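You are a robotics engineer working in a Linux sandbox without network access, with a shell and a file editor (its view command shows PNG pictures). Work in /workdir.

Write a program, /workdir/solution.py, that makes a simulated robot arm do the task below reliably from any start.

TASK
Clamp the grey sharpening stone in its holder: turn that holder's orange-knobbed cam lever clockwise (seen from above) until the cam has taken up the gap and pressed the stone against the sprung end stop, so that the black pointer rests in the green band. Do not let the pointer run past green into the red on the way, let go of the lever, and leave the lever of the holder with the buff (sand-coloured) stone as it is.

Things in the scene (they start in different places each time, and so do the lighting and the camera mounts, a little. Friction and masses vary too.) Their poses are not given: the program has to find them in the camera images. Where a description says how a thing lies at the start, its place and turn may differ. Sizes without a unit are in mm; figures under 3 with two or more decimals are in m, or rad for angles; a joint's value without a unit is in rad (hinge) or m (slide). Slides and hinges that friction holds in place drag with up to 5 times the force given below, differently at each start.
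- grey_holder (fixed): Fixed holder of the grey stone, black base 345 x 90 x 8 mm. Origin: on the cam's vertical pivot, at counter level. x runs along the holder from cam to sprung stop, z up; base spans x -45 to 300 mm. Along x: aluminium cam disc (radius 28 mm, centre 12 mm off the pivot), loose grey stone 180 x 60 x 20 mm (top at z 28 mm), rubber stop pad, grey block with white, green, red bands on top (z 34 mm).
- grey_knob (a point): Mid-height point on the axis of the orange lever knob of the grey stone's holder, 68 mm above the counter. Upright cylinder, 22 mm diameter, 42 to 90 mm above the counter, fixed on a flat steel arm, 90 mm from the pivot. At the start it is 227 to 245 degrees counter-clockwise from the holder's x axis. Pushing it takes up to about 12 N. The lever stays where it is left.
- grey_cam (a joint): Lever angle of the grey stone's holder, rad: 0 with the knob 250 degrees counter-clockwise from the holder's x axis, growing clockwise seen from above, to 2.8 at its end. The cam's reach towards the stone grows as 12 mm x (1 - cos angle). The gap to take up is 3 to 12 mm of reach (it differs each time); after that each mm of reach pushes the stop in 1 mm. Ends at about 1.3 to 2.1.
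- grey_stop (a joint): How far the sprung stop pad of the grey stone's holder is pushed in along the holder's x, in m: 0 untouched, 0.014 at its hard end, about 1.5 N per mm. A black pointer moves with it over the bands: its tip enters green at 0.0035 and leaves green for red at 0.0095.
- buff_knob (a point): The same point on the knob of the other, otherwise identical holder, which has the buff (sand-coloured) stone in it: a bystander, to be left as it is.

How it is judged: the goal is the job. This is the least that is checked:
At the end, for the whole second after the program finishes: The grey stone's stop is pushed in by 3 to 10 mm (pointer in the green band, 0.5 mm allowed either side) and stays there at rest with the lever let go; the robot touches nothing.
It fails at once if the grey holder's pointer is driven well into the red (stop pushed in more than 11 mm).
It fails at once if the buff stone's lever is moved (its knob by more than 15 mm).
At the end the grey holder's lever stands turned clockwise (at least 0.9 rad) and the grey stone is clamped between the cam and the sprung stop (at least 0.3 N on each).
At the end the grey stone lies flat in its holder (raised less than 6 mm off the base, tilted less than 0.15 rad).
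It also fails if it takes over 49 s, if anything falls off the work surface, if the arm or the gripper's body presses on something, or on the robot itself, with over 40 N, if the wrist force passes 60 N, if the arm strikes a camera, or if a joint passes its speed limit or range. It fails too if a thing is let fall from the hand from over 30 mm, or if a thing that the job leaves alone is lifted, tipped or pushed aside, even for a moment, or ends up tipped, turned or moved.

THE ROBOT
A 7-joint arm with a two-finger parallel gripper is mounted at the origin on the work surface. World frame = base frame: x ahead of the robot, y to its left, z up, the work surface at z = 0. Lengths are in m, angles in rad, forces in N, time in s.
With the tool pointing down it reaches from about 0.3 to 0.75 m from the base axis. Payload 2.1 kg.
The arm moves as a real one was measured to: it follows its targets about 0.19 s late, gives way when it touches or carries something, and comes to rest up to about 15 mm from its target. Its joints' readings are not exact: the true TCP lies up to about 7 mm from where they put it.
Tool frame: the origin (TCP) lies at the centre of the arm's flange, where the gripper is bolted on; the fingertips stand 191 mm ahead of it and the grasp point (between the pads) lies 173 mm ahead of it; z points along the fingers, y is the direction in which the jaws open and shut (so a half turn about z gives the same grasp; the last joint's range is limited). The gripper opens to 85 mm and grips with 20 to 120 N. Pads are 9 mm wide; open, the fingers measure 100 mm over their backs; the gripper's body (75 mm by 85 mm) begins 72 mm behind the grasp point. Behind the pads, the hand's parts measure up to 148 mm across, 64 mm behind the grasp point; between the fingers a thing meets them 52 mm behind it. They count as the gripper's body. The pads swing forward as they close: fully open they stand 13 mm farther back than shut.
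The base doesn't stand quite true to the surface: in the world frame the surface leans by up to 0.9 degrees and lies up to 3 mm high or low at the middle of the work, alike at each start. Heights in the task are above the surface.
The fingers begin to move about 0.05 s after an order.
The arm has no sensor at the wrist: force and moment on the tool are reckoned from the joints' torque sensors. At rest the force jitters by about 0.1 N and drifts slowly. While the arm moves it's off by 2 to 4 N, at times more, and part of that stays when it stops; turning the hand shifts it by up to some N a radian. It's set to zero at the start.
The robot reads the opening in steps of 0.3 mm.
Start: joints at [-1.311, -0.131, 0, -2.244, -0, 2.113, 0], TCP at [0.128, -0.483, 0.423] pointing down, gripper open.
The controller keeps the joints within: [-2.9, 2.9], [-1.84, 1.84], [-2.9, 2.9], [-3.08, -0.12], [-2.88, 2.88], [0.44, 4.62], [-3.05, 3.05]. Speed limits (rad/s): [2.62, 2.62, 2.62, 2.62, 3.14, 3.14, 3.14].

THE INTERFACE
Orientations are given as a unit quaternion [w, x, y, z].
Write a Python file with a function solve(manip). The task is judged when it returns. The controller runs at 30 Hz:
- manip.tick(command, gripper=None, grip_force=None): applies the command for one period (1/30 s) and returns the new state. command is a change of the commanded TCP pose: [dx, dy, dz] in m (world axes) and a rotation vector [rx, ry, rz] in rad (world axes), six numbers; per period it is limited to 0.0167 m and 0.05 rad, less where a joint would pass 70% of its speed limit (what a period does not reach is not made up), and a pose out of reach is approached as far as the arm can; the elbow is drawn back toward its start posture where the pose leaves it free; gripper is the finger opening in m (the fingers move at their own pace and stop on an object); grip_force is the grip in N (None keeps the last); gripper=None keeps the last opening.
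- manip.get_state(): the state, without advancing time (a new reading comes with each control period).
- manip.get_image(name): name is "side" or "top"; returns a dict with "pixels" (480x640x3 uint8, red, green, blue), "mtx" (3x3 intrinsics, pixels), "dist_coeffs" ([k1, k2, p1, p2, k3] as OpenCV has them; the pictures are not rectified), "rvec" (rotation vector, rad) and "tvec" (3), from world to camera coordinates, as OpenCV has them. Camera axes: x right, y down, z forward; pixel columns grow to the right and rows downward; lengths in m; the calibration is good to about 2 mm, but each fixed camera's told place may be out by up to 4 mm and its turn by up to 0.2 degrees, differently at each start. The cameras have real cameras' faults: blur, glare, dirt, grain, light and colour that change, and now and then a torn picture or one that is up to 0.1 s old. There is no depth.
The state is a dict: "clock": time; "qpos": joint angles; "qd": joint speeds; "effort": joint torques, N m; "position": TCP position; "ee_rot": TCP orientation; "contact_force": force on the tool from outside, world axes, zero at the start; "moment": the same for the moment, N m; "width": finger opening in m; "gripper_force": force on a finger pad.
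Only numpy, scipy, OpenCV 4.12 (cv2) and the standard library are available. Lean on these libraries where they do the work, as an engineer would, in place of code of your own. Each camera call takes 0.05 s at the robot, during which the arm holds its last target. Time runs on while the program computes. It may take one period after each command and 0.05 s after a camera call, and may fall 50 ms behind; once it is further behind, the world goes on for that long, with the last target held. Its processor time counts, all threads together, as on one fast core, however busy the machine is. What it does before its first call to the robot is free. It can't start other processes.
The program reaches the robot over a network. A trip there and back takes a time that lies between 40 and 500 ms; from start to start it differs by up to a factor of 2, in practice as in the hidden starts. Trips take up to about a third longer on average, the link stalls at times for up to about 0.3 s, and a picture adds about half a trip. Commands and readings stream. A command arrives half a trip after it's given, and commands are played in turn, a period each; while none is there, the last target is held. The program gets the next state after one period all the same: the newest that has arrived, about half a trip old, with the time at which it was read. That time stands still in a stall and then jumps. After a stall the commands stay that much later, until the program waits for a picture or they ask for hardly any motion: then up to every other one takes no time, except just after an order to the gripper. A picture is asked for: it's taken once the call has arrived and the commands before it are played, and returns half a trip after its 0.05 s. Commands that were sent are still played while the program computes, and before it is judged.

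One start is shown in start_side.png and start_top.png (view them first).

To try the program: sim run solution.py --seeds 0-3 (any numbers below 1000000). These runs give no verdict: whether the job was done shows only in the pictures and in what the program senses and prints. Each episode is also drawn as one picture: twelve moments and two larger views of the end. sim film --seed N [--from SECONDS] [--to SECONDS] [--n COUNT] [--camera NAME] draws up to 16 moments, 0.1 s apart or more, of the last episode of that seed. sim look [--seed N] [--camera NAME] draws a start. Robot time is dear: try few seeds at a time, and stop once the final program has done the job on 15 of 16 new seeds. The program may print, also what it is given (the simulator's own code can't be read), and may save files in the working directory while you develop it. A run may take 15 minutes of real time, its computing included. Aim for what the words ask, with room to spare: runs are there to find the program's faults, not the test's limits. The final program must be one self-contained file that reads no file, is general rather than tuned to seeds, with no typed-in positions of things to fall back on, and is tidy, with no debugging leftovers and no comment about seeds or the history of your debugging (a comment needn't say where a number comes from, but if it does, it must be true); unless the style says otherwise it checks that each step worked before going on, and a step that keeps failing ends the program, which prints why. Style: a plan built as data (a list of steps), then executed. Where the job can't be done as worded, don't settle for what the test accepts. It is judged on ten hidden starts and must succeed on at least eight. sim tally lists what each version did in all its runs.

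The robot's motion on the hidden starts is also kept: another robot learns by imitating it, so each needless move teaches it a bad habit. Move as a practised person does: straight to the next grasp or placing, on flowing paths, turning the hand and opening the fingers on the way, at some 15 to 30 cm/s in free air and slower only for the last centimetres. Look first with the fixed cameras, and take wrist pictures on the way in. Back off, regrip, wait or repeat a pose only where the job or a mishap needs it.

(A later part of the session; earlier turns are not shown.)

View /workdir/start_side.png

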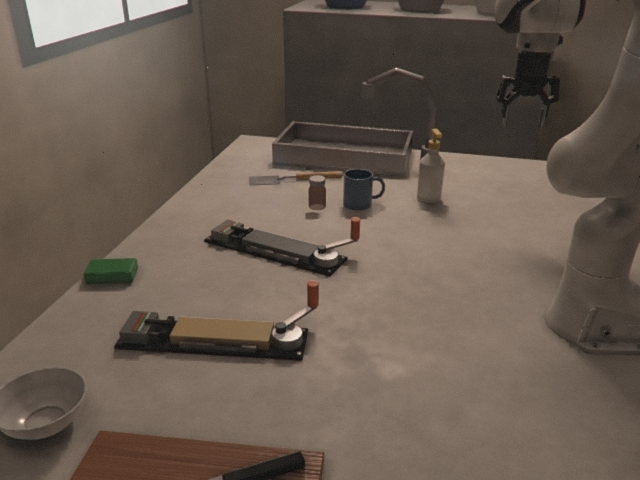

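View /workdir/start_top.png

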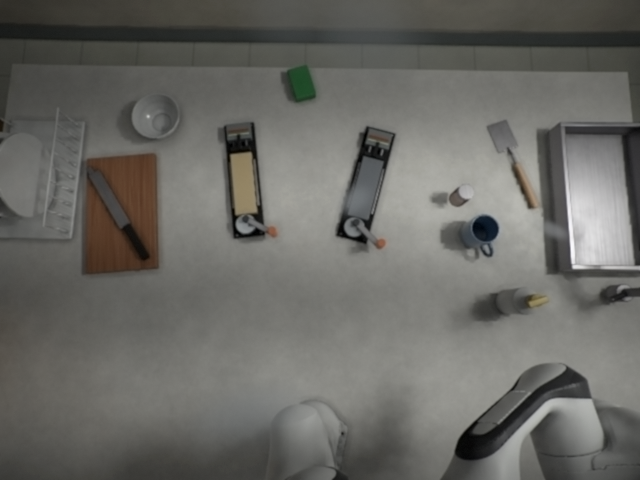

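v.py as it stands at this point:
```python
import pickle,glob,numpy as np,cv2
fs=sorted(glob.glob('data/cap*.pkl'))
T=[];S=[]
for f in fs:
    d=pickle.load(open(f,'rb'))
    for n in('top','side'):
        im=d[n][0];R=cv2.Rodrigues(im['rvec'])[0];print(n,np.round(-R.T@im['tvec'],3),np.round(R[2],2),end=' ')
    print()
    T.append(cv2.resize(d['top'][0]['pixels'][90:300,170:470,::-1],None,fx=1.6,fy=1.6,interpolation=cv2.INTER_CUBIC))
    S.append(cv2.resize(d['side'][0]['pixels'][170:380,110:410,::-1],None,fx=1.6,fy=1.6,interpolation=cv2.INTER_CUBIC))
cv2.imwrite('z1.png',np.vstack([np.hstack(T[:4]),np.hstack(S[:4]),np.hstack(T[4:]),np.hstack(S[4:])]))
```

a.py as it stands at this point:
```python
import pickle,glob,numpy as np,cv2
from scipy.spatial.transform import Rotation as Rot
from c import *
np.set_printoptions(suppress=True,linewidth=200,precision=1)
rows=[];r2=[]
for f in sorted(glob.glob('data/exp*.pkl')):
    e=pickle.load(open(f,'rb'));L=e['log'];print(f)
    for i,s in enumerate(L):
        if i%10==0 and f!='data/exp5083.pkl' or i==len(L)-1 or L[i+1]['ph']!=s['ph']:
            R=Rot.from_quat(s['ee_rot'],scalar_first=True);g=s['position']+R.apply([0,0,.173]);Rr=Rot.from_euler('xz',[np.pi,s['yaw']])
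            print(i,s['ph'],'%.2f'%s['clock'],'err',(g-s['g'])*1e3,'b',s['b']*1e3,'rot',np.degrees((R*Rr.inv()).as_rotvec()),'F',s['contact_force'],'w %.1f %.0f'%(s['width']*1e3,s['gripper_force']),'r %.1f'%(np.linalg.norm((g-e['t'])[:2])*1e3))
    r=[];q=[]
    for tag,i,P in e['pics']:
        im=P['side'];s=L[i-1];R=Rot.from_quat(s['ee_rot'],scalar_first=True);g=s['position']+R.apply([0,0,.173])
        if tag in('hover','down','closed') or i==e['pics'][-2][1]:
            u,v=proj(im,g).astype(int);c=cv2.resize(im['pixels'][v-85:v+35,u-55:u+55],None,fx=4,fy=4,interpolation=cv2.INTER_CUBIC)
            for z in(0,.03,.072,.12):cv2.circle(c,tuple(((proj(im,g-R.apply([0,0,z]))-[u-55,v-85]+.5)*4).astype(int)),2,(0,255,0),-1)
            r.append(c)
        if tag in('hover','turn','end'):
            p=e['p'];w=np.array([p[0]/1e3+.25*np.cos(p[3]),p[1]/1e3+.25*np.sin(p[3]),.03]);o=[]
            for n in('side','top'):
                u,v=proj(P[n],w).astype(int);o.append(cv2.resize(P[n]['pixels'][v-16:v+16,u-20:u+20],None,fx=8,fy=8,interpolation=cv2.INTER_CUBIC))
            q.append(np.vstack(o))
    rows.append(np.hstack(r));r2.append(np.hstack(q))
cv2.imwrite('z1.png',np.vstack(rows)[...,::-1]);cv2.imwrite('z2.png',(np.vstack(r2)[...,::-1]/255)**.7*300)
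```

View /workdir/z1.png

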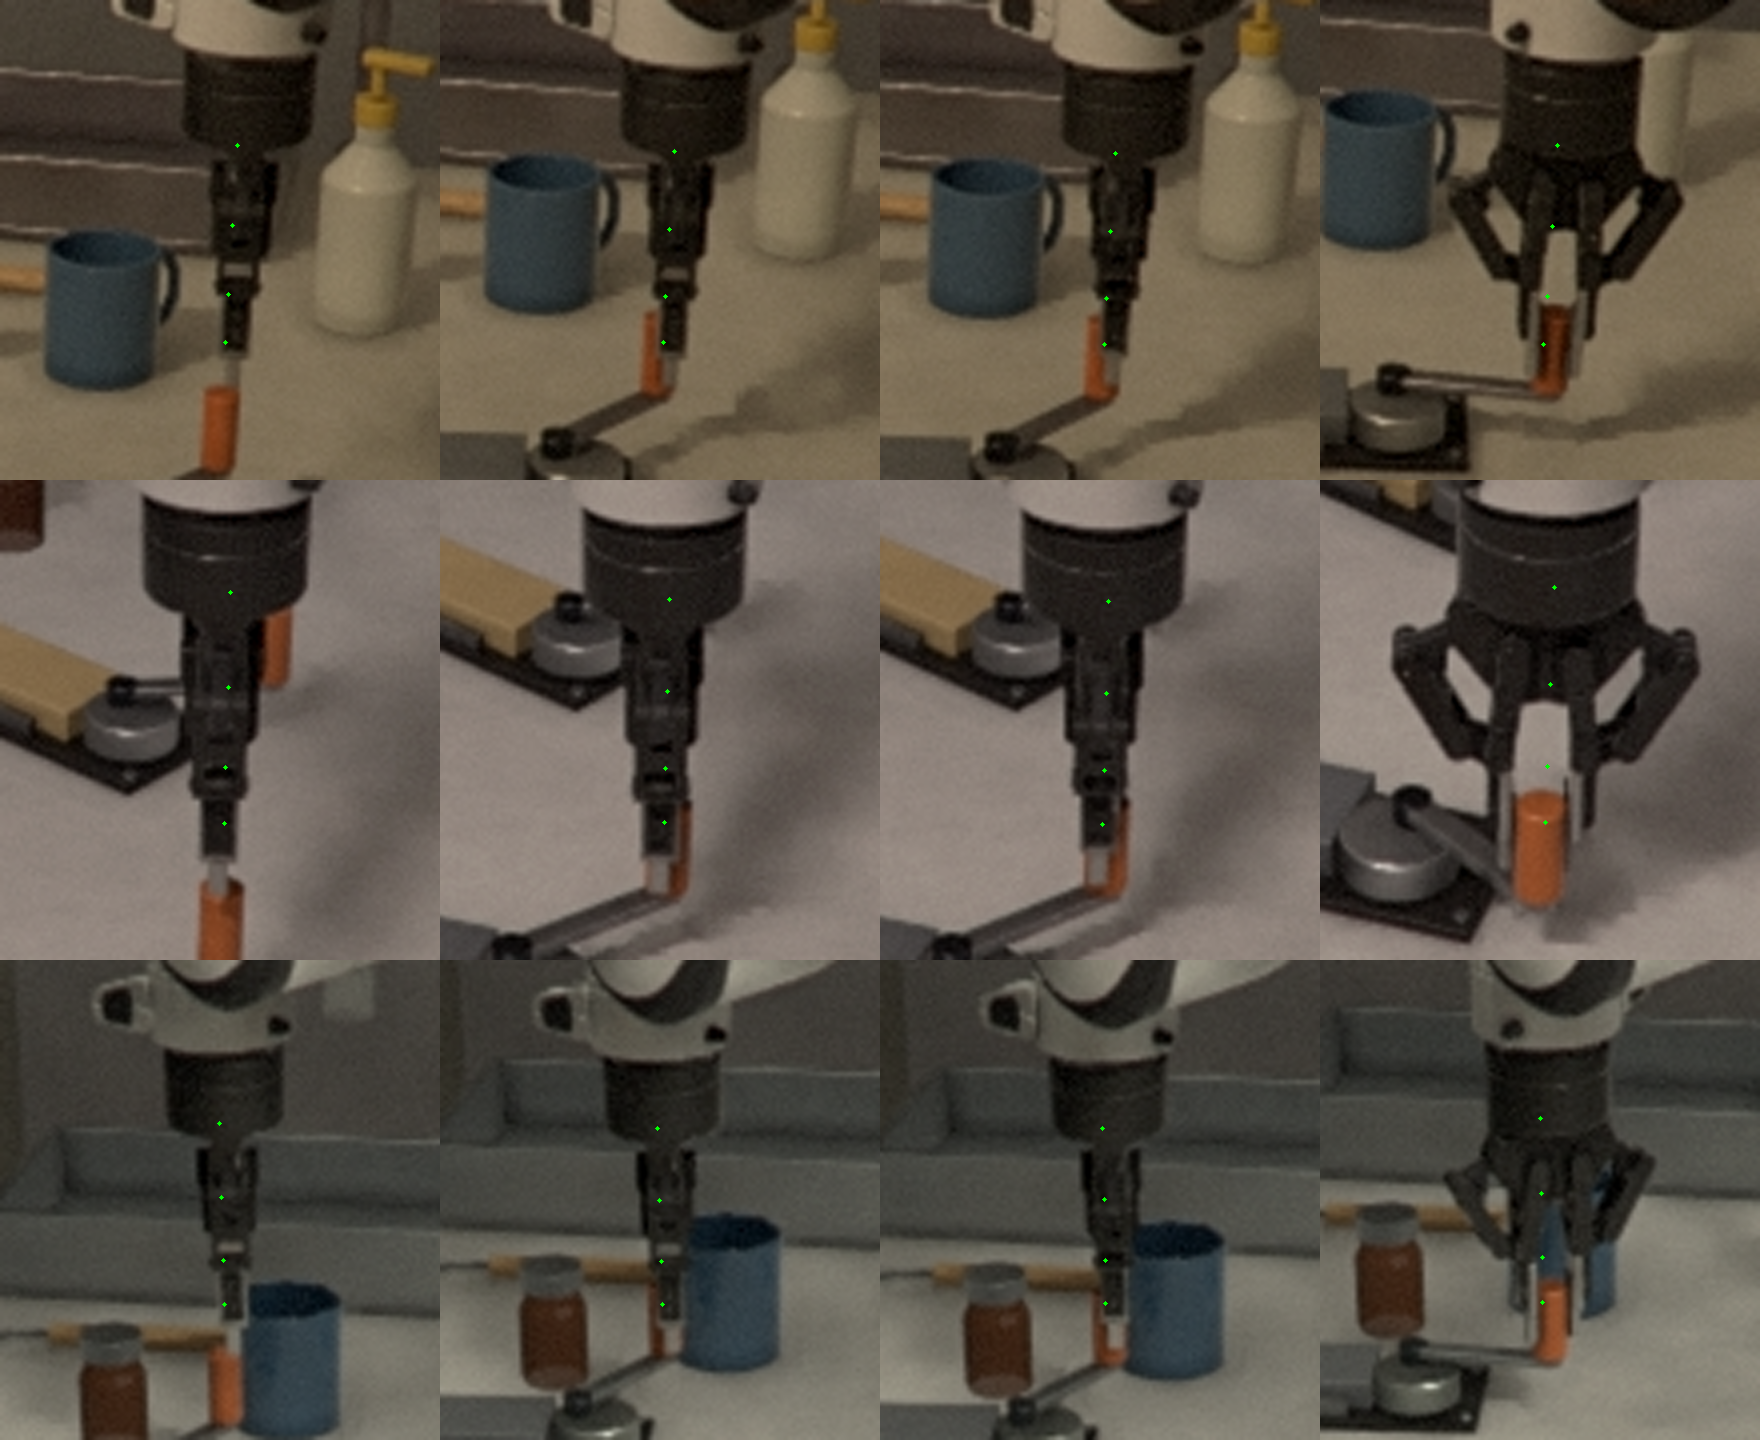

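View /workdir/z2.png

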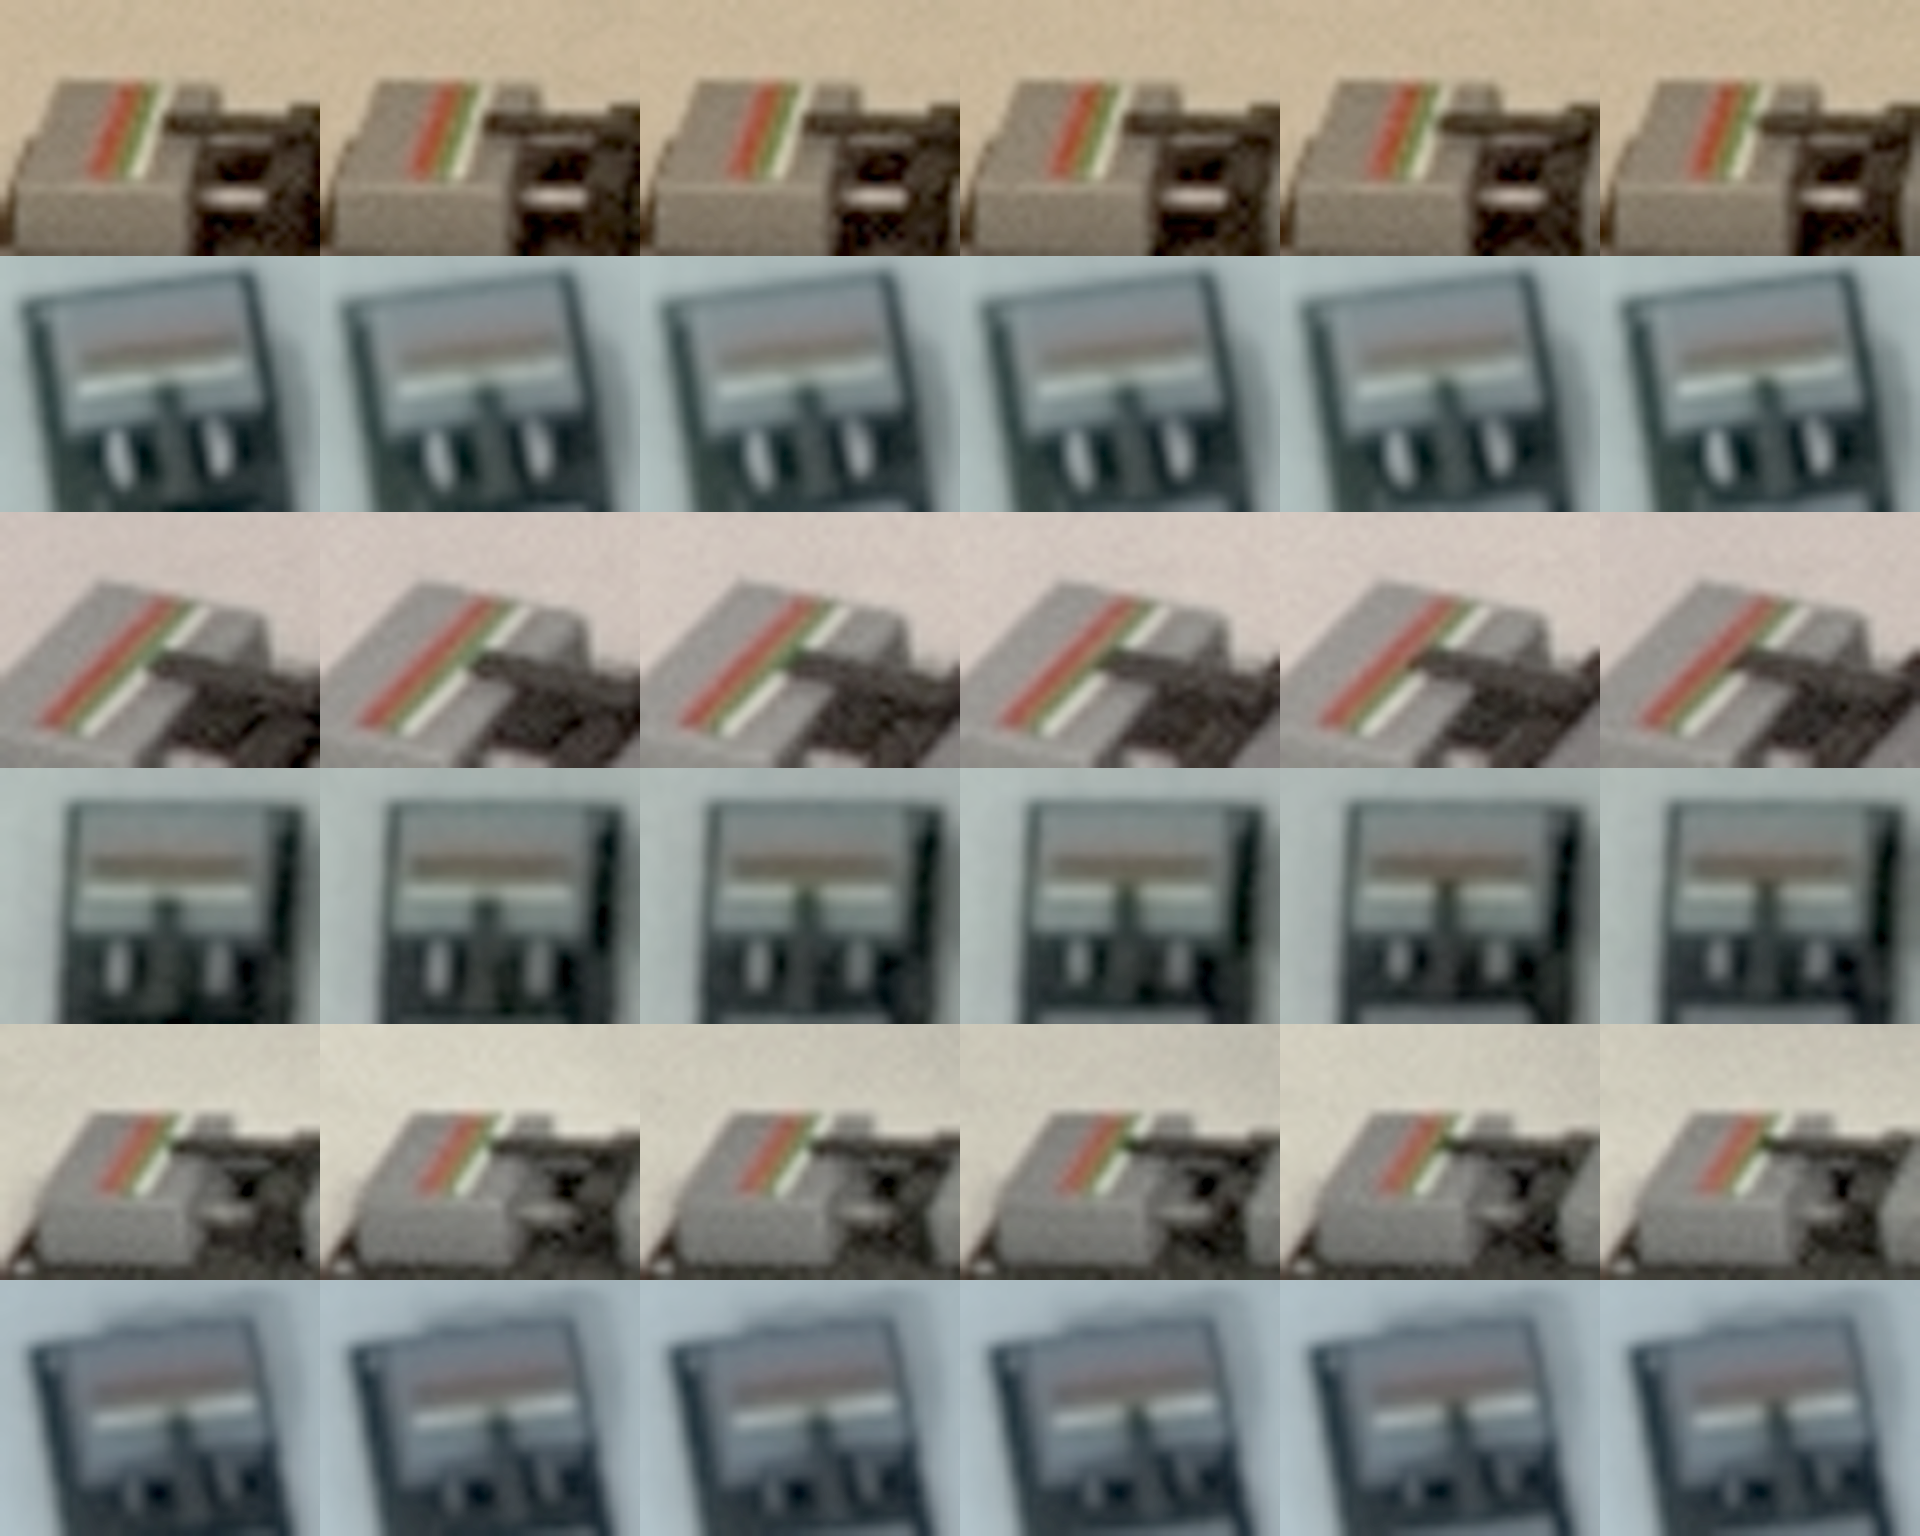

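```bash
cd /workdir; cat > solution.py <<'E'
"""Clamp the grey sharpening stone by turning its holder's cam lever.

A drawn model of the holder is fitted to the two fixed cameras' pictures. That gives the pivot, the
knob and the gap, and later the pointer. The hand is lined up on the knob in the side picture, grips
it from above and turns with the lever. The plan is the list PLAN at the end of the file.

The holder's model is in mm in the holder's frame; everything in the world frame is in m.
"""
from collections import deque, namedtuple

import cv2
import numpy as np
from scipy.signal import fftconvolve
from scipy.spatial.transform import Rotation

CAMERAS = ("top", "side")
RATE = 30
UP = np.array([0.0, 0.0, 1.0])

LEVER = 90.0                    # pivot to knob, mm
THROW = 12.0                    # the cam's eccentricity, mm
LEVER_ZERO = np.radians(250)
GAP_RANGE = (3.0, 12.0)
GREEN = (3.5, 9.5)
POINTER_AIM = 6.5               # middle of the green band, mm
POINTER_FIRST = 6.0             # aim of the first sweep, before the pointer has been read
POINTER_SLACK = 1.5

GRASP_AHEAD = 0.173             # flange to grasp point
GRASP_HEIGHT = 76.0             # above the counter, mm
HOVER = 0.045                   # above the grasp
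OPENING = 0.052                 # narrow, as other things may stand close to the knob
GRIP = 60.0
HELD_WIDTH = (0.0175, 0.025)
FORCE_LIMIT = 32.0
LAG = 8                         # periods from a command to the reading that shows it


class StepFailed(Exception):
    """A step did not work; the plan says whether it is tried again."""


class Abort(Exception):
    """Going on would be unsafe."""


# ---------------------------------------------------------------------------- the holder's model

# Indices into a holder's parameter vector. SHIFT is the top camera's disagreement with the side
# camera along world x; STONE is the stone's place along the holder and ASIDE across it.
X, Y, Z, YAW, PITCH, SHIFT, GAP, STONE, ASIDE, ANGLE, STOP = range(11)
NOMINAL = np.array([0, 0, 0, 0, 0, 0, 7.5, 2, 0, 0.245, 0])
SPREAD = np.array([30, 30, 6, 0.3, 0.01, 8, 5, 4, 2, 0.2, 10])
PROBE = np.array([1, 1, 1, 0.006, 0.008, 1, 1, 1, 1, 0.015, 1])
CIRCLE = np.array([[np.cos(a), np.sin(a)] for a in np.linspace(0, 2 * np.pi, 20, endpoint=False)])
STONE_PART = 11


def frame(p):
    """Rotation matrix and origin of the holder in the world."""
    return Rotation.from_euler("ZY", p[[YAW, PITCH]]).as_matrix(), p[:3] / 1000


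def to_world(p, points):
    rot, origin = frame(p)
    return np.asarray(points) / 1000 @ rot.T + origin


def lever_direction(angle):
    return np.array([np.cos(LEVER_ZERO - angle), np.sin(LEVER_ZERO - angle)])


def reach_at(angle):
    return THROW * (1 - np.cos(angle))


def angle_for(reach):
    return np.arccos(np.clip(1 - reach / THROW, -0.8, 1))


def box(x0, x1, y, half_width, z0, z1):
    y0, y1 = y - half_width, y + half_width
    return np.array([[x0, y0], [x1, y0], [x1, y1], [x0, y1]]), z0, z1


def holder_parts(p, eye):
    """The holder as numbered prisms (outline, bottom, top), in drawing order as seen from eye.

    Sizes that the task does not state were fitted to camera pictures of the holder.
    """
    near = 1 if eye[1] > 0 else -1
    rest = 196 + p[GAP]
    pad = rest + p[STOP]
    knob = LEVER * lever_direction(p[ANGLE])
    across = 6.7 * lever_direction(p[ANGLE] + np.pi / 2)
    cam = THROW * np.array([-np.cos(p[ANGLE]), np.sin(p[ANGLE])])
    row = [
        (rest + 60, [(4, box(rest + 35, rest + 82.7, 0, 32.9, 8, 34)),
                     (5, box(rest + 47.4, rest + 51.8, 0, 30, 34, 34)),
                     (6, box(rest + 51.8, rest + 57.8, 0, 30, 34, 34)),
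                     (7, box(rest + 57.8, rest + 63.5, 0, 30, 34, 34))]),
        (rest + 25, [(8, box(pad + 13, rest + 35, -near * 18, 2.5, 15.6, 20.6)),
                     (9, box(pad + 13, rest + 35, near * 18, 2.5, 15.6, 20.6))]),
        (rest + 6, [(10, box(pad + 3, pad + 13.4, 0, 28, 8, 28.3))]),
        (np.clip(eye[0], 20, 192), [(STONE_PART, box(16 + p[STONE], 196 + p[STONE], p[ASIDE], 30.6, 8, 28))]),
        (0, [(12, (28 * CIRCLE + cam, 8, 30))]),
    ]
    row.sort(key=lambda group: -abs(group[0] - eye[0]))
    return [(1, box(-45, 300, 0, 45, 0, 8)),
            (2, box(41, 180, -near * 35.5, 1.5, 8, 21)),
            *[part for _, group in row for part in group],
            (3, box(41, 180, near * 35.5, 1.5, 8, 21)),
            (13, box(pad + 2, pad + 47.6, 0, 4.3, 33, 37)),
            (14, (np.array([-across, knob - across, knob + across, across]), 34.5, 42)),
            (15, (10.8 * CIRCLE, 30, 41.6)),
            (16, (10.4 * CIRCLE + knob, 42, 90))]


def corners(prism):
    outline, z0, z1 = prism
    return np.c_[np.vstack([outline, outline]), np.repeat([z0, z1], len(outline))]


# ---------------------------------------------------------------------------------------- vision

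def project(picture, points):
    flat = np.ascontiguousarray(points, float).reshape(-1, 3)
    pixels = cv2.projectPoints(flat, picture["rvec"], picture["tvec"], picture["mtx"], picture["dist_coeffs"])[0]
    return pixels.reshape(*np.shape(points)[:-1], 2)


def eye_of(picture):
    return -cv2.Rodrigues(picture["rvec"])[0].T @ picture["tvec"]


def sample(picture, points):
    """The picture's colours at a grid of world points."""
    pixels = project(picture, points).astype(np.float32)
    return cv2.remap(picture["pixels"].astype(np.float32), pixels, None, cv2.INTER_LINEAR,
                     borderMode=cv2.BORDER_REPLICATE)


class View:
    """A cut-out of one picture, and the holder's model drawn to match it."""
    FINE = 4
    BLUR = {"top": 0.95, "side": 0.7}

    def __init__(self, name, picture, p, region=None, soften=0.0):
        self.name, self.picture, self.eye = name, picture, eye_of(picture)
        self.blur = np.hypot(self.BLUR[name], soften)
        prisms = [region] if region else [prism for _, prism in holder_parts(p, UP)]
        outline = self.pixels_of(p, np.vstack([corners(prism) for prism in prisms]))
        margin = 2 if region else 9
        self.corner = np.maximum(outline.min(0) - margin, 0).astype(int)
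        (u0, v0), (u1, v1) = self.corner, np.maximum(outline.max(0) + margin + 1, 0).astype(int)
        self.seen = picture["pixels"][v0:v1, u0:u1].astype(np.float32)
        if min(self.seen.shape[:2]) < 8:
            raise StepFailed(f"the holder is outside the {name} picture")
        if soften:
            self.seen = cv2.GaussianBlur(self.seen, (0, 0), soften)
        self.size = self.seen.shape[1::-1]

    def pixels_of(self, p, points):
        shift = p[SHIFT] / 1000 if self.name == "top" else 0
        return project(self.picture, to_world(p, points) + [shift, 0, 0])

    def faces(self, p):
        """Finely drawn map of face numbers: three to a part (top, sides, end) and 0 for the counter."""
        rot, origin = frame(p)
        eye = (self.eye - origin) @ rot * 1000
        parts = holder_parts(p, eye)
        pixels = self.pixels_of(p, np.vstack([corners(prism) for _, prism in parts])) - self.corner
        pixels = np.round(((pixels + 0.5) * self.FINE - 0.5) * 16).astype(np.int32)
        drawn = np.zeros((self.size[1] * self.FINE, self.size[0] * self.FINE), np.uint8)
        for number, (outline, z0, z1) in parts:
            n = len(outline)
            low, high, pixels = pixels[:n], pixels[n:2 * n], pixels[2 * n:]
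            if z1 > z0:
                cv2.fillConvexPoly(drawn, cv2.convexHull(np.vstack([low, high])), 3 * number + 1, 8, 4)
                if number in (4, STONE_PART) and eye[0] < outline[0, 0]:
                    cv2.fillConvexPoly(drawn, np.array([low[3], low[0], high[0], high[3]]), 3 * number + 2, 8, 4)
            cv2.fillConvexPoly(drawn, high, 3 * number, 8, 4)
        return drawn

    def as_camera(self, drawn):
        small = cv2.resize(drawn, self.size, interpolation=cv2.INTER_AREA).astype(np.float32)
        return cv2.GaussianBlur(small, (0, 0), self.blur)

    def paint(self, p):
        """Give each face the colour that best matches the picture; glints and shadows get less weight."""
        drawn = self.faces(p)
        body = cv2.resize(drawn, self.size, interpolation=cv2.INTER_NEAREST)
        self.mask = cv2.dilate(body, np.ones((9, 9), np.uint8)) > 0
        numbers = np.flatnonzero(np.bincount(drawn.ravel()))
        cover = np.stack([self.as_camera(cv2.inRange(drawn, int(n), int(n)))[self.mask] for n in numbers], 1) / 255.0
        seen = self.seen[self.mask]
        weight = np.ones((len(seen), 1), np.float32)
        for _ in range(3):
            weighted = (cover * weight).T
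            colours = np.linalg.solve(weighted @ cover + 0.02 * np.eye(len(numbers)), weighted @ seen + 0.02 * seen.mean(0))
            miss = np.linalg.norm(seen - cover @ colours, axis=1, keepdims=True).astype(np.float32)
            scale = 2 * np.median(miss) + 1
            weight = 1 / (1 + (miss / scale) ** 2)
        self.palette = np.full((256, 1, 3), seen.mean(0), np.uint8)
        self.palette[numbers, 0] = np.clip(colours, 0, 255).round()
        self.weight = np.sqrt(weight) / scale
        self.misfit = float(np.mean(miss) / np.mean(np.linalg.norm(seen - seen.mean(0), axis=1)))

    def residual(self, p):
        drawn = self.as_camera(cv2.LUT(cv2.merge([self.faces(p)] * 3), self.palette))
        return ((drawn - self.seen)[self.mask] * self.weight).ravel()


def refine(views, p, free, rounds, prior):
    """Gauss-Newton on the free parameters, repainting the faces in each round."""
    p = p.copy()
    for _ in range(rounds):
        hessian = np.diag(4 / SPREAD[free] ** 2)
        gradient = hessian @ (p - prior)[free]
        for view in views:
            view.paint(p)
            jacobian = np.stack([(view.residual(p + step) - view.residual(p - step)) / (2 * step.sum())
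                                 for step in np.diag(PROBE)[free]], 1)
            hessian += jacobian.T @ jacobian
            gradient += jacobian.T @ view.residual(p)
        p[free] -= 1.3 * np.linalg.solve(hessian, gradient)
    return p


def find_holders(top):
    """Rough parameters of the two holders: the best matches for a dark base on a lighter counter."""
    cell = 0.003
    x, y = np.meshgrid(np.arange(0.15, 1.05, cell), np.arange(-0.6, 0.6, cell))
    light = np.log(sample(top, np.dstack([x, y, np.full_like(x, 0.008)])).mean(2) + 10)
    a, b = np.meshgrid(*[np.arange(-66, 67) * cell] * 2)
    yaws = np.radians(np.arange(-48, 49, 3))
    scores = []
    for yaw in yaws:
        c, s = np.cos(yaw), np.sin(yaw)
        along, across = a * c + b * s, b * c - a * s
        outside = np.maximum(abs(along) - 0.1725, abs(across) - 0.045)
        rim, around = (outside > -0.009) & (outside < 0), (outside > 0.001) & (outside < 0.012)
        inner = (outside < -0.015) & (along > -0.11) & (along < 0.06)
        kernel = 0.7 * around / around.sum() + 0.3 * inner / inner.sum() - rim / rim.sum()
        scores.append(cv2.filter2D(light, -1, kernel.astype(np.float32)))
    best, best_yaw = np.max(scores, 0), yaws[np.argmax(scores, 0)]
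    holders = []
    for _ in range(2):
        at = np.unravel_index(best.argmax(), best.shape)
        p = NOMINAL.copy()
        p[YAW] = best_yaw[at]
        c, s = np.cos(p[YAW]), np.sin(p[YAW])
        p[[X, Y]] = 1000 * x[at] - 127.5 * c, 1000 * y[at] - 127.5 * s
        holders.append(p)
        dx, dy = x - x[at], y - y[at]
        best[(abs(dx * c + dy * s) < 0.3) & (abs(dy * c - dx * s) < 0.11)] = -np.inf
    return holders


def yellowness(picture, p):
    """How much yellower the stone is than the counter beside its holder."""
    def tint(ys, z):
        x, y = np.meshgrid(np.linspace(40, 180, 15), ys)
        colour = np.median(sample(picture, to_world(p, np.dstack([x, y, np.full_like(x, z)]))), axis=(0, 1))
        return np.log((colour[0] + 5) / (colour[2] + 5))
    return tint([-15, 0, 15], 28) - tint([-90, -75, 110, 125], 0)


def fit_holder(pictures, rough):
    """Fit the model to both pictures, first on softened copies."""
    pose = [X, Y, Z, YAW, SHIFT, GAP, ANGLE]
    p = refine([View(name, pictures[name], rough, soften=2.0) for name in CAMERAS], rough, pose, 3, rough)
    views = [View(name, pictures[name], p) for name in CAMERAS]
    p = refine(views, p, pose + [PITCH, STONE, ASIDE], 4, rough)
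    return p, max(view.misfit for view in views)


def hand_offset(side, point, rot):
    """How far along the tool's x axis the side camera sees the hand from its reported grasp point.

    The jaws point at the camera, so the hand looks mirror-symmetric about its own axis.
    Returns the offset and how symmetric the picture is there (0 to 1).
    """
    cell = 0.0005
    x, z = np.meshgrid(np.arange(-110, 111) * cell, np.arange(-0.13, 0.005, 0.002))
    patch = sample(side, point + np.dstack([x, np.zeros_like(x), z]) @ rot.as_matrix().T)
    light = cv2.GaussianBlur(np.log(patch + 12), (0, 0), 1.5)
    edges = np.tanh(np.gradient(light, axis=1) / 0.05)
    mirrored = -fftconvolve(edges, edges, axes=1).sum(axis=(0, 2)) / np.sum(edges ** 2)
    offsets = (np.arange(len(mirrored)) - len(mirrored) // 2) * cell / 2
    best = np.argmax(np.where(abs(offsets) < 0.02, mirrored, -1))
    return offsets[best], mirrored[best]
E
cat > t1.py <<'E'
import pickle,glob,time,numpy as np,cv2
from solution import *
cv2.setNumThreads(1)
np.set_printoptions(suppress=True,linewidth=200,precision=2)
for f in sorted(glob.glob('data/cap*.pkl')):
    d=pickle.load(open(f,'rb'))
    for i in range(2):
        P={n:d[n][i] for n in CAMERAS};t=time.time();H=find_holders(P['top']);t1=time.time()-t
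        for h in sorted(H,key=lambda h:h[1]):
            t=time.time();p,m=fit_holder(P,h);q=p.copy();q[[YAW,PITCH,ANGLE]]*=57.3
            print(f[-8:-4],np.array([yellowness(P[n],h) for n in CAMERAS]),q,'%.2f %.2f %.2f'%(m,t1,time.time()-t))
for f in sorted(glob.glob('data/exp*.pkl')):
    e=pickle.load(open(f,'rb'))
    for tag,i,P in e['pics'][:4]:
        s=e['log'][i-1];R=Rotation.from_quat(s['ee_rot'],scalar_first=True);g=s['position']+R.apply([0,0,.173]);o,q=hand_offset(P['side'],g,R);print(f,tag,o*1e3,q)
E
OMP_NUM_THREADS=1 OPENBLAS_NUM_THREADS=1 python3 t1.py
```

```text
1296 [-0.13 -0.08] [ 458.76 -161.28    0.57    9.32    0.45    0.38    9.27    3.66    1.83   21.47    0.  ] 0.26 0.30 0.50
1296 [0.29 0.37] [504.87 196.74  -3.71 -17.44   0.3    0.09   9.29   3.22   0.86  10.18   0.  ] 0.24 0.30 0.63
1296 [-0.14 -0.07] [ 458.81 -161.21    0.62    9.3     0.45    0.32    9.24    3.6     1.78   21.56    0.  ] 0.26 0.22 0.47
1296 [0.29 0.37] [504.87 196.85  -3.59 -17.48   0.33   0.14   9.35   3.29   0.6   10.14   0.  ] 0.24 0.22 0.59
1361 [0.4  0.38] [ 558.41 -173.62   -6.12  -29.23    0.13   -1.82    9.21    2.88    1.44   21.6     0.  ] 0.26 0.22 0.50
1361 [-0.09 -0.07] [510.28 176.35  -7.87  -7.05   0.37  -1.16   8.9    2.57   2.11  17.08   0.  ] 0.29 0.22 0.56
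1361 [0.38 0.4 ] [ 558.3  -173.21   -5.86  -29.27    0.22   -1.98    9.38    3.18    1.26   21.56    0.  ] 0.26 0.23 0.49
1361 [-0.1  -0.07] [510.24 176.36  -7.84  -7.06   0.39  -1.08   9.     2.64   2.18  17.07   0.  ] 0.30 0.23 0.55
1520 [-0.11 -0.06] [ 627.25 -293.28    1.9     5.5     0.48   -0.38    4.82    0.9     1.27   13.03    0.  ] 0.34 0.22 0.46
1520 [0.37 0.39] [567.31 194.3   -1.21   6.36   0.42  -1.2    5.17   0.28   1.81   7.68   0.  ] 0.21 0.22 0.62
1520 [-0.11 -0.06] [ 627.29 -293.29    1.83    5.51    0.46   -0.36    4.81    0.84    1.28   12.99    0.  ] 0.34 0.25 0.47
1520 [0.36 0.39] [567.31 194.32  -1.34   6.37   0.42  -1.21   5.03   0.26   1.77   7.64   0.  ] 0.21 0.25 0.56
2117 [0.33 0.33] [ 546.99 -155.09   -5.19   16.58    0.69    7.28    7.46    2.67    0.87   19.94    0.  ] 0.25 0.21 0.54
2117 [-0.13 -0.1 ] [557.4  237.39  -7.14   3.76   0.56   6.92   8.27   0.55   2.74   9.3    0.  ] 0.33 0.21 0.61
2117 [0.33 0.33] [ 546.93 -155.09   -5.19   16.6     0.67    7.23    7.17    2.77    0.84   20.01    0.  ] 0.25 0.22 0.54
2117 [-0.13 -0.1 ] [557.39 237.4   -7.12   3.76   0.55   6.86   8.31   0.61   2.79   9.27   0.  ] 0.33 0.22 0.58
6827 [0.4  0.38] [ 626.66 -191.97   -1.17   12.25    0.06   -0.85    9.66    2.41    0.5     5.89    0.  ] 0.27 0.21 0.46
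6827 [-0.1  -0.02] [500.79 260.14  -5.52   3.94   0.16  -3.33   4.37   0.66   1.99  19.96   0.  ] 0.26 0.21 0.59
6827 [0.41 0.4 ] [ 626.48 -191.92   -1.5    12.18    0.1    -0.66    9.99    2.67    0.55    5.64    0.  ] 0.28 0.21 0.47
6827 [-0.1  0. ] [500.72 259.99  -5.47   3.99   0.19  -3.26   5.48   0.83   1.98  20.23   0.  ] 0.25 0.21 0.57
6837 [-0.09 -0.07] [ 582.6  -235.96   -2.54  -12.38    0.47   -2.61    6.47    1.88    1.79   20.24    0.  ] 0.24 0.20 0.42
6837 [0.34 0.39] [558.43 186.79  -5.58  -0.74   0.45  -1.05   7.48   1.56   1.52  12.85   0.  ] 0.25 0.20 0.54
6837 [-0.09 -0.07] [ 582.6  -235.92   -2.5   -12.38    0.46   -2.64    6.69    1.91    1.7    20.15    0.  ] 0.24 0.21 0.43
6837 [0.34 0.39] [558.46 186.69  -5.62  -0.7    0.42  -1.03   7.5    1.53   1.63  12.84   0.  ] 0.25 0.21 0.53
6884 [0.35 0.38] [ 567.44 -171.07   -7.49  -13.27    0.68   -4.84   13.61    2.38   -0.05   19.63    0.  ] 0.35 0.21 0.46
6884 [-0.12 -0.16] [590.97 130.35  -9.86 -11.7    0.61  -4.5   10.81   3.66   0.19  12.49   0.  ] 0.37 0.21 0.55
6884 [0.35 0.36] [ 567.53 -171.05   -7.42  -13.28    0.73   -4.7    13.47    1.93   -0.11   19.98    0.  ] 0.35 0.23 0.49
6884 [-0.12 -0.16] [591.08 130.37  -9.68 -11.73   0.62  -4.48  10.21   3.32   0.22  12.48   0.  ] 0.37 0.23 0.54
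7928 [-0.11 -0.01] [ 502.61 -272.29   -1.1   -11.09    0.43   -4.89   10.59    3.87    1.06   15.01    0.  ] 0.29 0.21 0.43
7928 [0.31 0.34] [536.9  242.26  -6.24  -1.03   0.23  -3.7    9.11   4.38   0.72  21.32   0.  ] 0.27 0.21 0.58
7928 [-0.12 -0.02] [ 502.45 -272.52   -1.53  -11.05    0.35   -4.67   10.57    4.12    1.01   14.4     0.  ] 0.29 0.22 0.47
7928 [0.31 0.35] [536.82 242.3   -6.34  -1.04   0.27  -3.74   9.3    4.62   0.51  21.36   0.  ] 0.28 0.22 0.60
data/exp4591.pkl hover0 -5.0 0.5000241
data/exp4591.pkl hover -5.25 0.5643247
data/exp4591.pkl down -4.75 0.55311036
data/exp4591.pkl closed -5.5 0.56847125
data/exp5083.pkl hover0 2.75 0.5579595
data/exp5083.pkl hover 3.0 0.60280806
data/exp5083.pkl down 2.2500000000000004 0.638504
data/exp5083.pkl closed 2.2500000000000004 0.66551834
data/exp6264.pkl hover0 -4.0 0.7237455
data/exp6264.pkl hover -4.500000000000001 0.7549751
data/exp6264.pkl down -4.75 0.52144855
data/exp6264.pkl closed -5.0 0.57381344
```

```bash
cd /workdir; python3 - <<'E'
s=open('solution.py').read()
s=s.replace("        self.misfit = float","        self.cost = float(np.mean(np.sqrt(miss ** 2 + 25)))\n        self.misfit = float")
open('solution.py','w').write(s)
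E
cat > t2.py <<'E'
import pickle,glob,time,numpy as np,cv2
from solution import *
cv2.setNumThreads(1)
np.set_printoptions(suppress=True,linewidth=220,precision=2)
def scan(v,p,k,vals):
    c=[];v.paint(p);m=v.mask
    for x in vals:
        q=p.copy();q[k]=x;v.paint(q);c.append(v.cost)
    return np.array(c)
def mn(vals,c):
    i=np.clip(c.argmin(),1,len(c)-2);a=np.polyfit(vals[i-1:i+2],c[i-1:i+2],2);return np.clip(-a[1]/2/a[0],vals[0],vals[-1])
for f in sorted(glob.glob('data/cap*.pkl')):
    d=pickle.load(open(f,'rb'));P={n:d[n][0] for n in CAMERAS}
    for h in sorted(find_holders(P['top']),key=lambda h:h[1]):
        p,m=fit_holder(P,h);vals=np.arange(0,16.);o=[]
        for n in CAMERAS:
            c=scan(View(n,P[n],p,box(225,290,0,30,32,36)),p,GAP,vals);o.append(mn(vals,c))
        q=refine([View(n,P[n],p) for n in CAMERAS],p,list(range(10)),15,h)
        print(f[-8:-4],np.array([p[GAP],q[GAP],*o]),np.array([p[STONE],q[STONE],q[X]-p[X]]),(c/c.min()).round(1))
for f in sorted(glob.glob('data/exp*.pkl')):
    e=pickle.load(open(f,'rb'));P0={n:e['d'][n][0] for n in CAMERAS};h=min(find_holders(P0['top']),key=lambda h:yellowness(P0['top'],h));p,_=fit_holder(P0,h)
    p=refine([View(n,P0[n],p) for n in CAMERAS],p,list(range(10)),10,h);print(f,p)
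    for tag,i,P in [('start',1,P0)]+e['pics'][1:]:
        o=[];s=e['log'][i-1];R=Rotation.from_quat(s['ee_rot'],scalar_first=True);g=s['position']+R.apply([0,0,.173])
        if tag=='closed':off=g-to_world(p,np.r_[90*lever_direction(p[ANGLE]),76])
        a=p[ANGLE]
        if tag=='turn':
            l=(g-off-frame(p)[1])@frame(p)[0];a=(LEVER_ZERO-np.arctan2(l[1],l[0]))%(2*np.pi);al=a
        if tag=='end':
            q=p.copy();q[ANGLE]=al;q[STONE]=reach_at(al);q[STOP]=4;a=refine([View('side',P['side'],q)],q,[ANGLE,STONE,STOP],12,q)[ANGLE]
        for n in CAMERAS:
            r=196+p[GAP];q=p.copy();q[STONE]=max(p[STONE],reach_at(a));q[STOP]=max(0,q[STONE]-q[GAP])
            vals=np.arange(-3,14.);t=time.time();v=View(n,P[n],p,box(r+38,r+66,0,22,33,37));c=scan(v,q,STOP,vals);o.append(mn(vals,c));t=time.time()-t
            vals=np.arange(-3,24.);v=View(n,P[n],p,box(180,225,0,28,28,28));c=scan(v,q,STONE,vals);o.append(mn(vals,c))
        print('%7s'%tag,'reach %.2f pred stop %.2f'%(reach_at(a),reach_at(a)-p[GAP]),'ptr',np.array(o[::2]),'stone',np.array(o[1::2]),'%.3f'%t)
E
OMP_NUM_THREADS=1 OPENBLAS_NUM_THREADS=1 python3 t2.py
```

```text
1296 [9.27 9.1  9.08 9.12] [3.66 3.66 0.02] [2.3 2.2 2.1 1.9 1.7 1.6 1.5 1.3 1.1 1.  1.1 1.3 1.4 1.5 1.6 1.6]
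1296 [9.29 9.21 8.74 8.96] [ 3.22  3.34 -0.13] [2.1 2.  1.9 1.7 1.5 1.4 1.2 1.1 1.  1.  1.  1.2 1.3 1.5 1.6 1.7]
1361 [9.21 6.06 5.8  5.58] [2.88 3.1  0.28] [1.3 1.2 1.1 1.1 1.  1.  1.  1.  1.1 1.1 1.2 1.2 1.3 1.3 1.3 1.4]
1361 [8.9  8.87 7.99 8.63] [ 2.57  2.71 -0.13] [2.2 2.1 1.9 1.7 1.5 1.4 1.3 1.1 1.  1.  1.1 1.3 1.4 1.5 1.6 1.7]
1520 [4.82 4.45 4.79 3.66] [0.9  0.74 0.1 ] [1.3 1.2 1.1 1.  1.  1.1 1.1 1.2 1.3 1.3 1.3 1.3 1.4 1.4 1.4 1.4]
1520 [5.17 0.61 1.78 1.03] [ 0.28 -0.99  0.78] [1.  1.  1.  1.1 1.1 1.2 1.2 1.2 1.3 1.3 1.4 1.4 1.5 1.5 1.6 1.7]
2117 [7.46 5.   5.12 4.5 ] [ 2.67  3.12 -0.25] [1.5 1.4 1.3 1.1 1.  1.  1.1 1.2 1.3 1.3 1.4 1.5 1.6 1.6 1.7 1.7]
2117 [8.27 5.57 6.64 4.36] [ 0.55  1.57 -0.65] [1.5 1.5 1.3 1.1 1.  1.  1.1 1.2 1.3 1.3 1.4 1.5 1.5 1.6 1.6 1.7]
6827 [9.66 9.51 8.31 9.19] [ 2.41  2.51 -0.06] [2.1 2.  1.9 1.7 1.6 1.5 1.4 1.2 1.1 1.  1.  1.2 1.3 1.4 1.4 1.5]
6827 [4.37 2.81 2.44 2.88] [ 0.66  0.86 -0.05] [1.4 1.2 1.1 1.  1.1 1.2 1.2 1.2 1.3 1.3 1.3 1.3 1.4 1.4 1.4 1.5]
6837 [6.47 5.89 6.4  5.47] [1.88 1.65 0.5 ] [1.4 1.3 1.2 1.1 1.  1.  1.  1.1 1.2 1.3 1.4 1.4 1.5 1.5 1.6 1.6]
6837 [7.48 7.16 7.79 7.12] [1.56 1.4  0.33] [2.3 2.  1.8 1.7 1.5 1.4 1.1 1.  1.1 1.2 1.4 1.5 1.6 1.8 1.9 2. ]
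6884 [13.61 12.56  4.13  3.93] [2.38 1.56 0.92] [1.2 1.1 1.1 1.  1.  1.  1.1 1.2 1.2 1.3 1.4 1.4 1.5 1.5 1.6 1.6]
6884 [10.81 12.4  14.22 10.99] [ 3.66  3.61 -0.34] [1.8 1.8 1.7 1.7 1.6 1.5 1.4 1.3 1.2 1.1 1.  1.  1.  1.1 1.2 1.3]
7928 [10.59 10.21 10.26 10.26] [ 3.87  4.74 -0.46] [2.  1.9 1.8 1.7 1.6 1.5 1.3 1.2 1.1 1.  1.  1.  1.1 1.2 1.3 1.4]
7928 [9.11 9.   8.06 8.99] [4.38 4.44 0.36] [2.4 2.3 2.1 1.9 1.7 1.6 1.4 1.2 1.1 1.  1.1 1.3 1.4 1.6 1.7 1.8]
data/exp4591.pkl [ 458.77 -160.94    0.86    0.16    0.01    0.27    9.11    3.66    2.54    0.38    0.  ]
  start reach 0.84 pred stop -8.27 ptr [-0.63 -0.83] stone [3.99 3.29] 0.017
  hover reach 0.84 pred stop -8.27 ptr [-0.73 -0.82] stone [4.03 3.27] 0.017
   down reach 0.84 pred stop -8.27 ptr [-0.67 -0.74] stone [4.06 3.3 ] 0.017
 closed reach 0.84 pred stop -8.27 ptr [-0.73 -0.76] stone [4.09 3.33] 0.017
   turn reach 4.84 pred stop -4.27 ptr [-0.93 -0.85] stone [6.28 5.52] 0.016
   turn reach 7.41 pred stop -1.70 ptr [-0.98 -0.78] stone [7.54 7.96] 0.017
   turn reach 9.31 pred stop 0.20 ptr [-0.95 -0.83] stone [8.59 9.57] 0.017
   turn reach 11.23 pred stop 2.11 ptr [0.82 0.63] stone [ 9.43 11.15] 0.017
    end reach 10.13 pred stop 1.01 ptr [0.94 0.62] stone [ 9.31 11.04] 0.017
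data/exp5083.pkl [510.18 176.3   -7.87  -0.12   0.01  -1.07   8.85   2.71   2.56   0.3    0.  ]
  start reach 0.53 pred stop -8.32 ptr [-0.77  0.31] stone [3.91 3.13] 0.020
  hover reach 0.53 pred stop -8.32 ptr [-0.73  0.27] stone [3.71 3.11] 0.019
   down reach 0.53 pred stop -8.32 ptr [-0.47  0.32] stone [3.94 3.18] 0.021
 closed reach 0.53 pred stop -8.32 ptr [-0.58  0.27] stone [3.59 3.16] 0.019
   turn reach 7.19 pred stop -1.65 ptr [-0.65  0.34] stone [8.93 7.99] 0.019
   turn reach 9.94 pred stop 1.09 ptr [1.32 1.6 ] stone [11.1  10.82] 0.020
   turn reach 11.77 pred stop 2.92 ptr [2.97 2.7 ] stone [13.67 12.72] 0.020
   turn reach 13.64 pred stop 4.79 ptr [5.29 4.21] stone [15.25 14.62] 0.019
    end reach 14.32 pred stop 5.47 ptr [4.88 4.29] stone [15.05 14.67] 0.021
data/exp6264.pkl [ 627.29 -293.17    2.01    0.1     0.01   -0.53    4.48    0.74    1.49    0.22    0.  ]
  start reach 0.29 pred stop -4.19 ptr [-0.26  0.13] stone [0.64 0.5 ] 0.017
  hover reach 0.29 pred stop -4.19 ptr [-0.22  0.16] stone [0.62 0.38] 0.018
   down reach 0.29 pred stop -4.19 ptr [-0.26  0.15] stone [0.66 0.49] 0.017
 closed reach 0.29 pred stop -4.19 ptr [-0.23  0.13] stone [0.63 0.39] 0.017
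   turn reach 3.53 pred stop -0.95 ptr [-0.21  0.15] stone [2.18 2.18] 0.017
   turn reach 6.51 pred stop 2.04 ptr [-0.21  0.16] stone [4.44 5.05] 0.016
   turn reach 8.40 pred stop 3.93 ptr [1.27 2.34] stone [6.13 6.51] 0.018
   turn reach 10.17 pred stop 5.70 ptr [2.41 3.53] stone [7.72 8.3 ] 0.019
    end reach 10.39 pred stop 5.91 ptr [2.42 3.33] stone [7.69 8.35] 0.021
```

```bash
cd /workdir; cat > t3.py <<'E'
import pickle,glob,time,numpy as np,cv2
import solution
from solution import *
cv2.setNumThreads(1)
np.set_printoptions(suppress=True,linewidth=220,precision=2)
exec(open('t2.py').read().split("for f in sorted")[0].split("precision=2)")[1])
for f in sorted(glob.glob('data/cap*.pkl')):
    d=pickle.load(open(f,'rb'));P={n:d[n][0] for n in CAMERAS}
    for h in sorted(find_holders(P['top']),key=lambda h:h[1]):
        p,m=fit_holder(P,h);vals=np.arange(0,16.)
        p[GAP]=mn(vals,sum(np.log(scan(View(n,P[n],p,box(225,290,0,30,32,36)),p,GAP,vals)) for n in CAMERAS))
        p=refine([View(n,P[n],p) for n in CAMERAS],p,list(range(10)),6,h);o=[]
        for n in CAMERAS:
            vs=np.arange(-4,4.1,1)
            for reg in(box(-42,12,0,26,28,42),box(60,160,0,40,20,20),box(14,30,0,25,28,28),box(185,205,0,25,28,28),box(290,305,0,45,0,8),box(-50,-42,0,45,0,8)):
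                o.append(mn(vs,scan(View(n,P[n],p,reg),p,X,p[X]+vs)))
        print(f[-8:-4],p[[GAP,STONE,Z]],'cam,rail,s0,s1,b1,b0 top',np.array(o[:6]),'side',np.array(o[6:]))
E
OMP_NUM_THREADS=1 OPENBLAS_NUM_THREADS=1 python3 t3.py
```

```text
1296 [9.11 3.66 0.81] cam,rail,s0,s1,b1,b0 top [ 1.49 -0.64  1.05 -0.11  0.62 -0.41] side [-0.12 -1.38  0.15 -0.51  0.41  1.76]
1296 [ 8.98  3.18 -3.88] cam,rail,s0,s1,b1,b0 top [-0.18  0.89  0.13 -0.72  0.49 -0.24] side [-0.03 -0.44 -0.27  0.76 -0.2   0.57]
1361 [ 5.83  3.25 -6.53] cam,rail,s0,s1,b1,b0 top [ 1.54 -0.52  0.53  1.09  1.75 -1.13] side [-0.68 -0.78 -0.99  1.07 -0.08  1.13]
1361 [ 8.85  2.74 -7.83] cam,rail,s0,s1,b1,b0 top [-0.49  0.2  -0.26  0.84  0.92 -1.55] side [-0.81 -0.8  -0.89  0.35 -0.56  0.8 ]
1520 [4.47 0.9  2.14] cam,rail,s0,s1,b1,b0 top [-0.57 -3.22  0.41 -0.3   0.27 -0.62] side [ 0.61  4.   -0.73 -0.02 -2.56  2.76]
1520 [ 1.11 -0.35 -1.06] cam,rail,s0,s1,b1,b0 top [-1.41 -0.08  0.34  1.55  1.04 -1.38] side [-0.58 -4.    0.97 -0.02 -2.58  0.85]
2117 [ 4.97  2.96 -5.41] cam,rail,s0,s1,b1,b0 top [-1.64  1.09 -2.06  0.51  0.17  0.2 ] side [-0.34  3.49  0.09 -0.53 -0.01  2.17]
2117 [ 5.31  1.15 -6.98] cam,rail,s0,s1,b1,b0 top [-4.   -2.94 -1.31  0.66 -0.73 -2.9 ] side [-1.69  0.96 -0.36 -0.03 -1.01  0.29]
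6827 [ 9.48  2.45 -1.17] cam,rail,s0,s1,b1,b0 top [-0.32 -0.72  0.08 -0.54  0.02  0.05] side [ 0.16  2.05 -0.43 -0.15 -0.09  0.94]
6827 [ 2.85  0.89 -5.51] cam,rail,s0,s1,b1,b0 top [-1.58  0.66  2.15 -0.87  1.29 -0.8 ] side [-0.99  1.04 -0.06 -0.15 -0.85 -0.47]
6837 [ 6.12  2.02 -2.56] cam,rail,s0,s1,b1,b0 top [ 0.97  4.    0.6   0.2  -0.57 -0.64] side [-0.94 -3.64 -0.98  0.47 -1.61  1.21]
6837 [ 7.24  1.51 -5.53] cam,rail,s0,s1,b1,b0 top [-2.51  2.32 -1.12  0.59 -2.14 -1.89] side [-1.63 -2.63 -1.07  0.2  -0.77  0.23]
6884 [ 3.07  1.37 -7.87] cam,rail,s0,s1,b1,b0 top [-0.76  1.39 -0.47  1.53  1.18 -1.28] side [-1.43  2.   -1.59  0.72 -1.42  0.39]
6884 [ 12.22   3.75 -10.13] cam,rail,s0,s1,b1,b0 top [-0.4  -0.49  0.25 -0.11  2.64 -1.25] side [-0.5   1.41 -0.53 -0.38 -0.11  1.39]
7928 [10.19  4.53 -1.12] cam,rail,s0,s1,b1,b0 top [ 1.92  2.51  2.06  0.18  0.54 -0.18] side [ 0.37  2.03 -0.07  0.78 -0.02  1.73]
7928 [ 8.97  4.44 -6.42] cam,rail,s0,s1,b1,b0 top [ 0.42  0.02  1.41  0.08  1.07 -0.47] side [ 0.22  2.86 -0.21  0.08  0.17  2.06]
```

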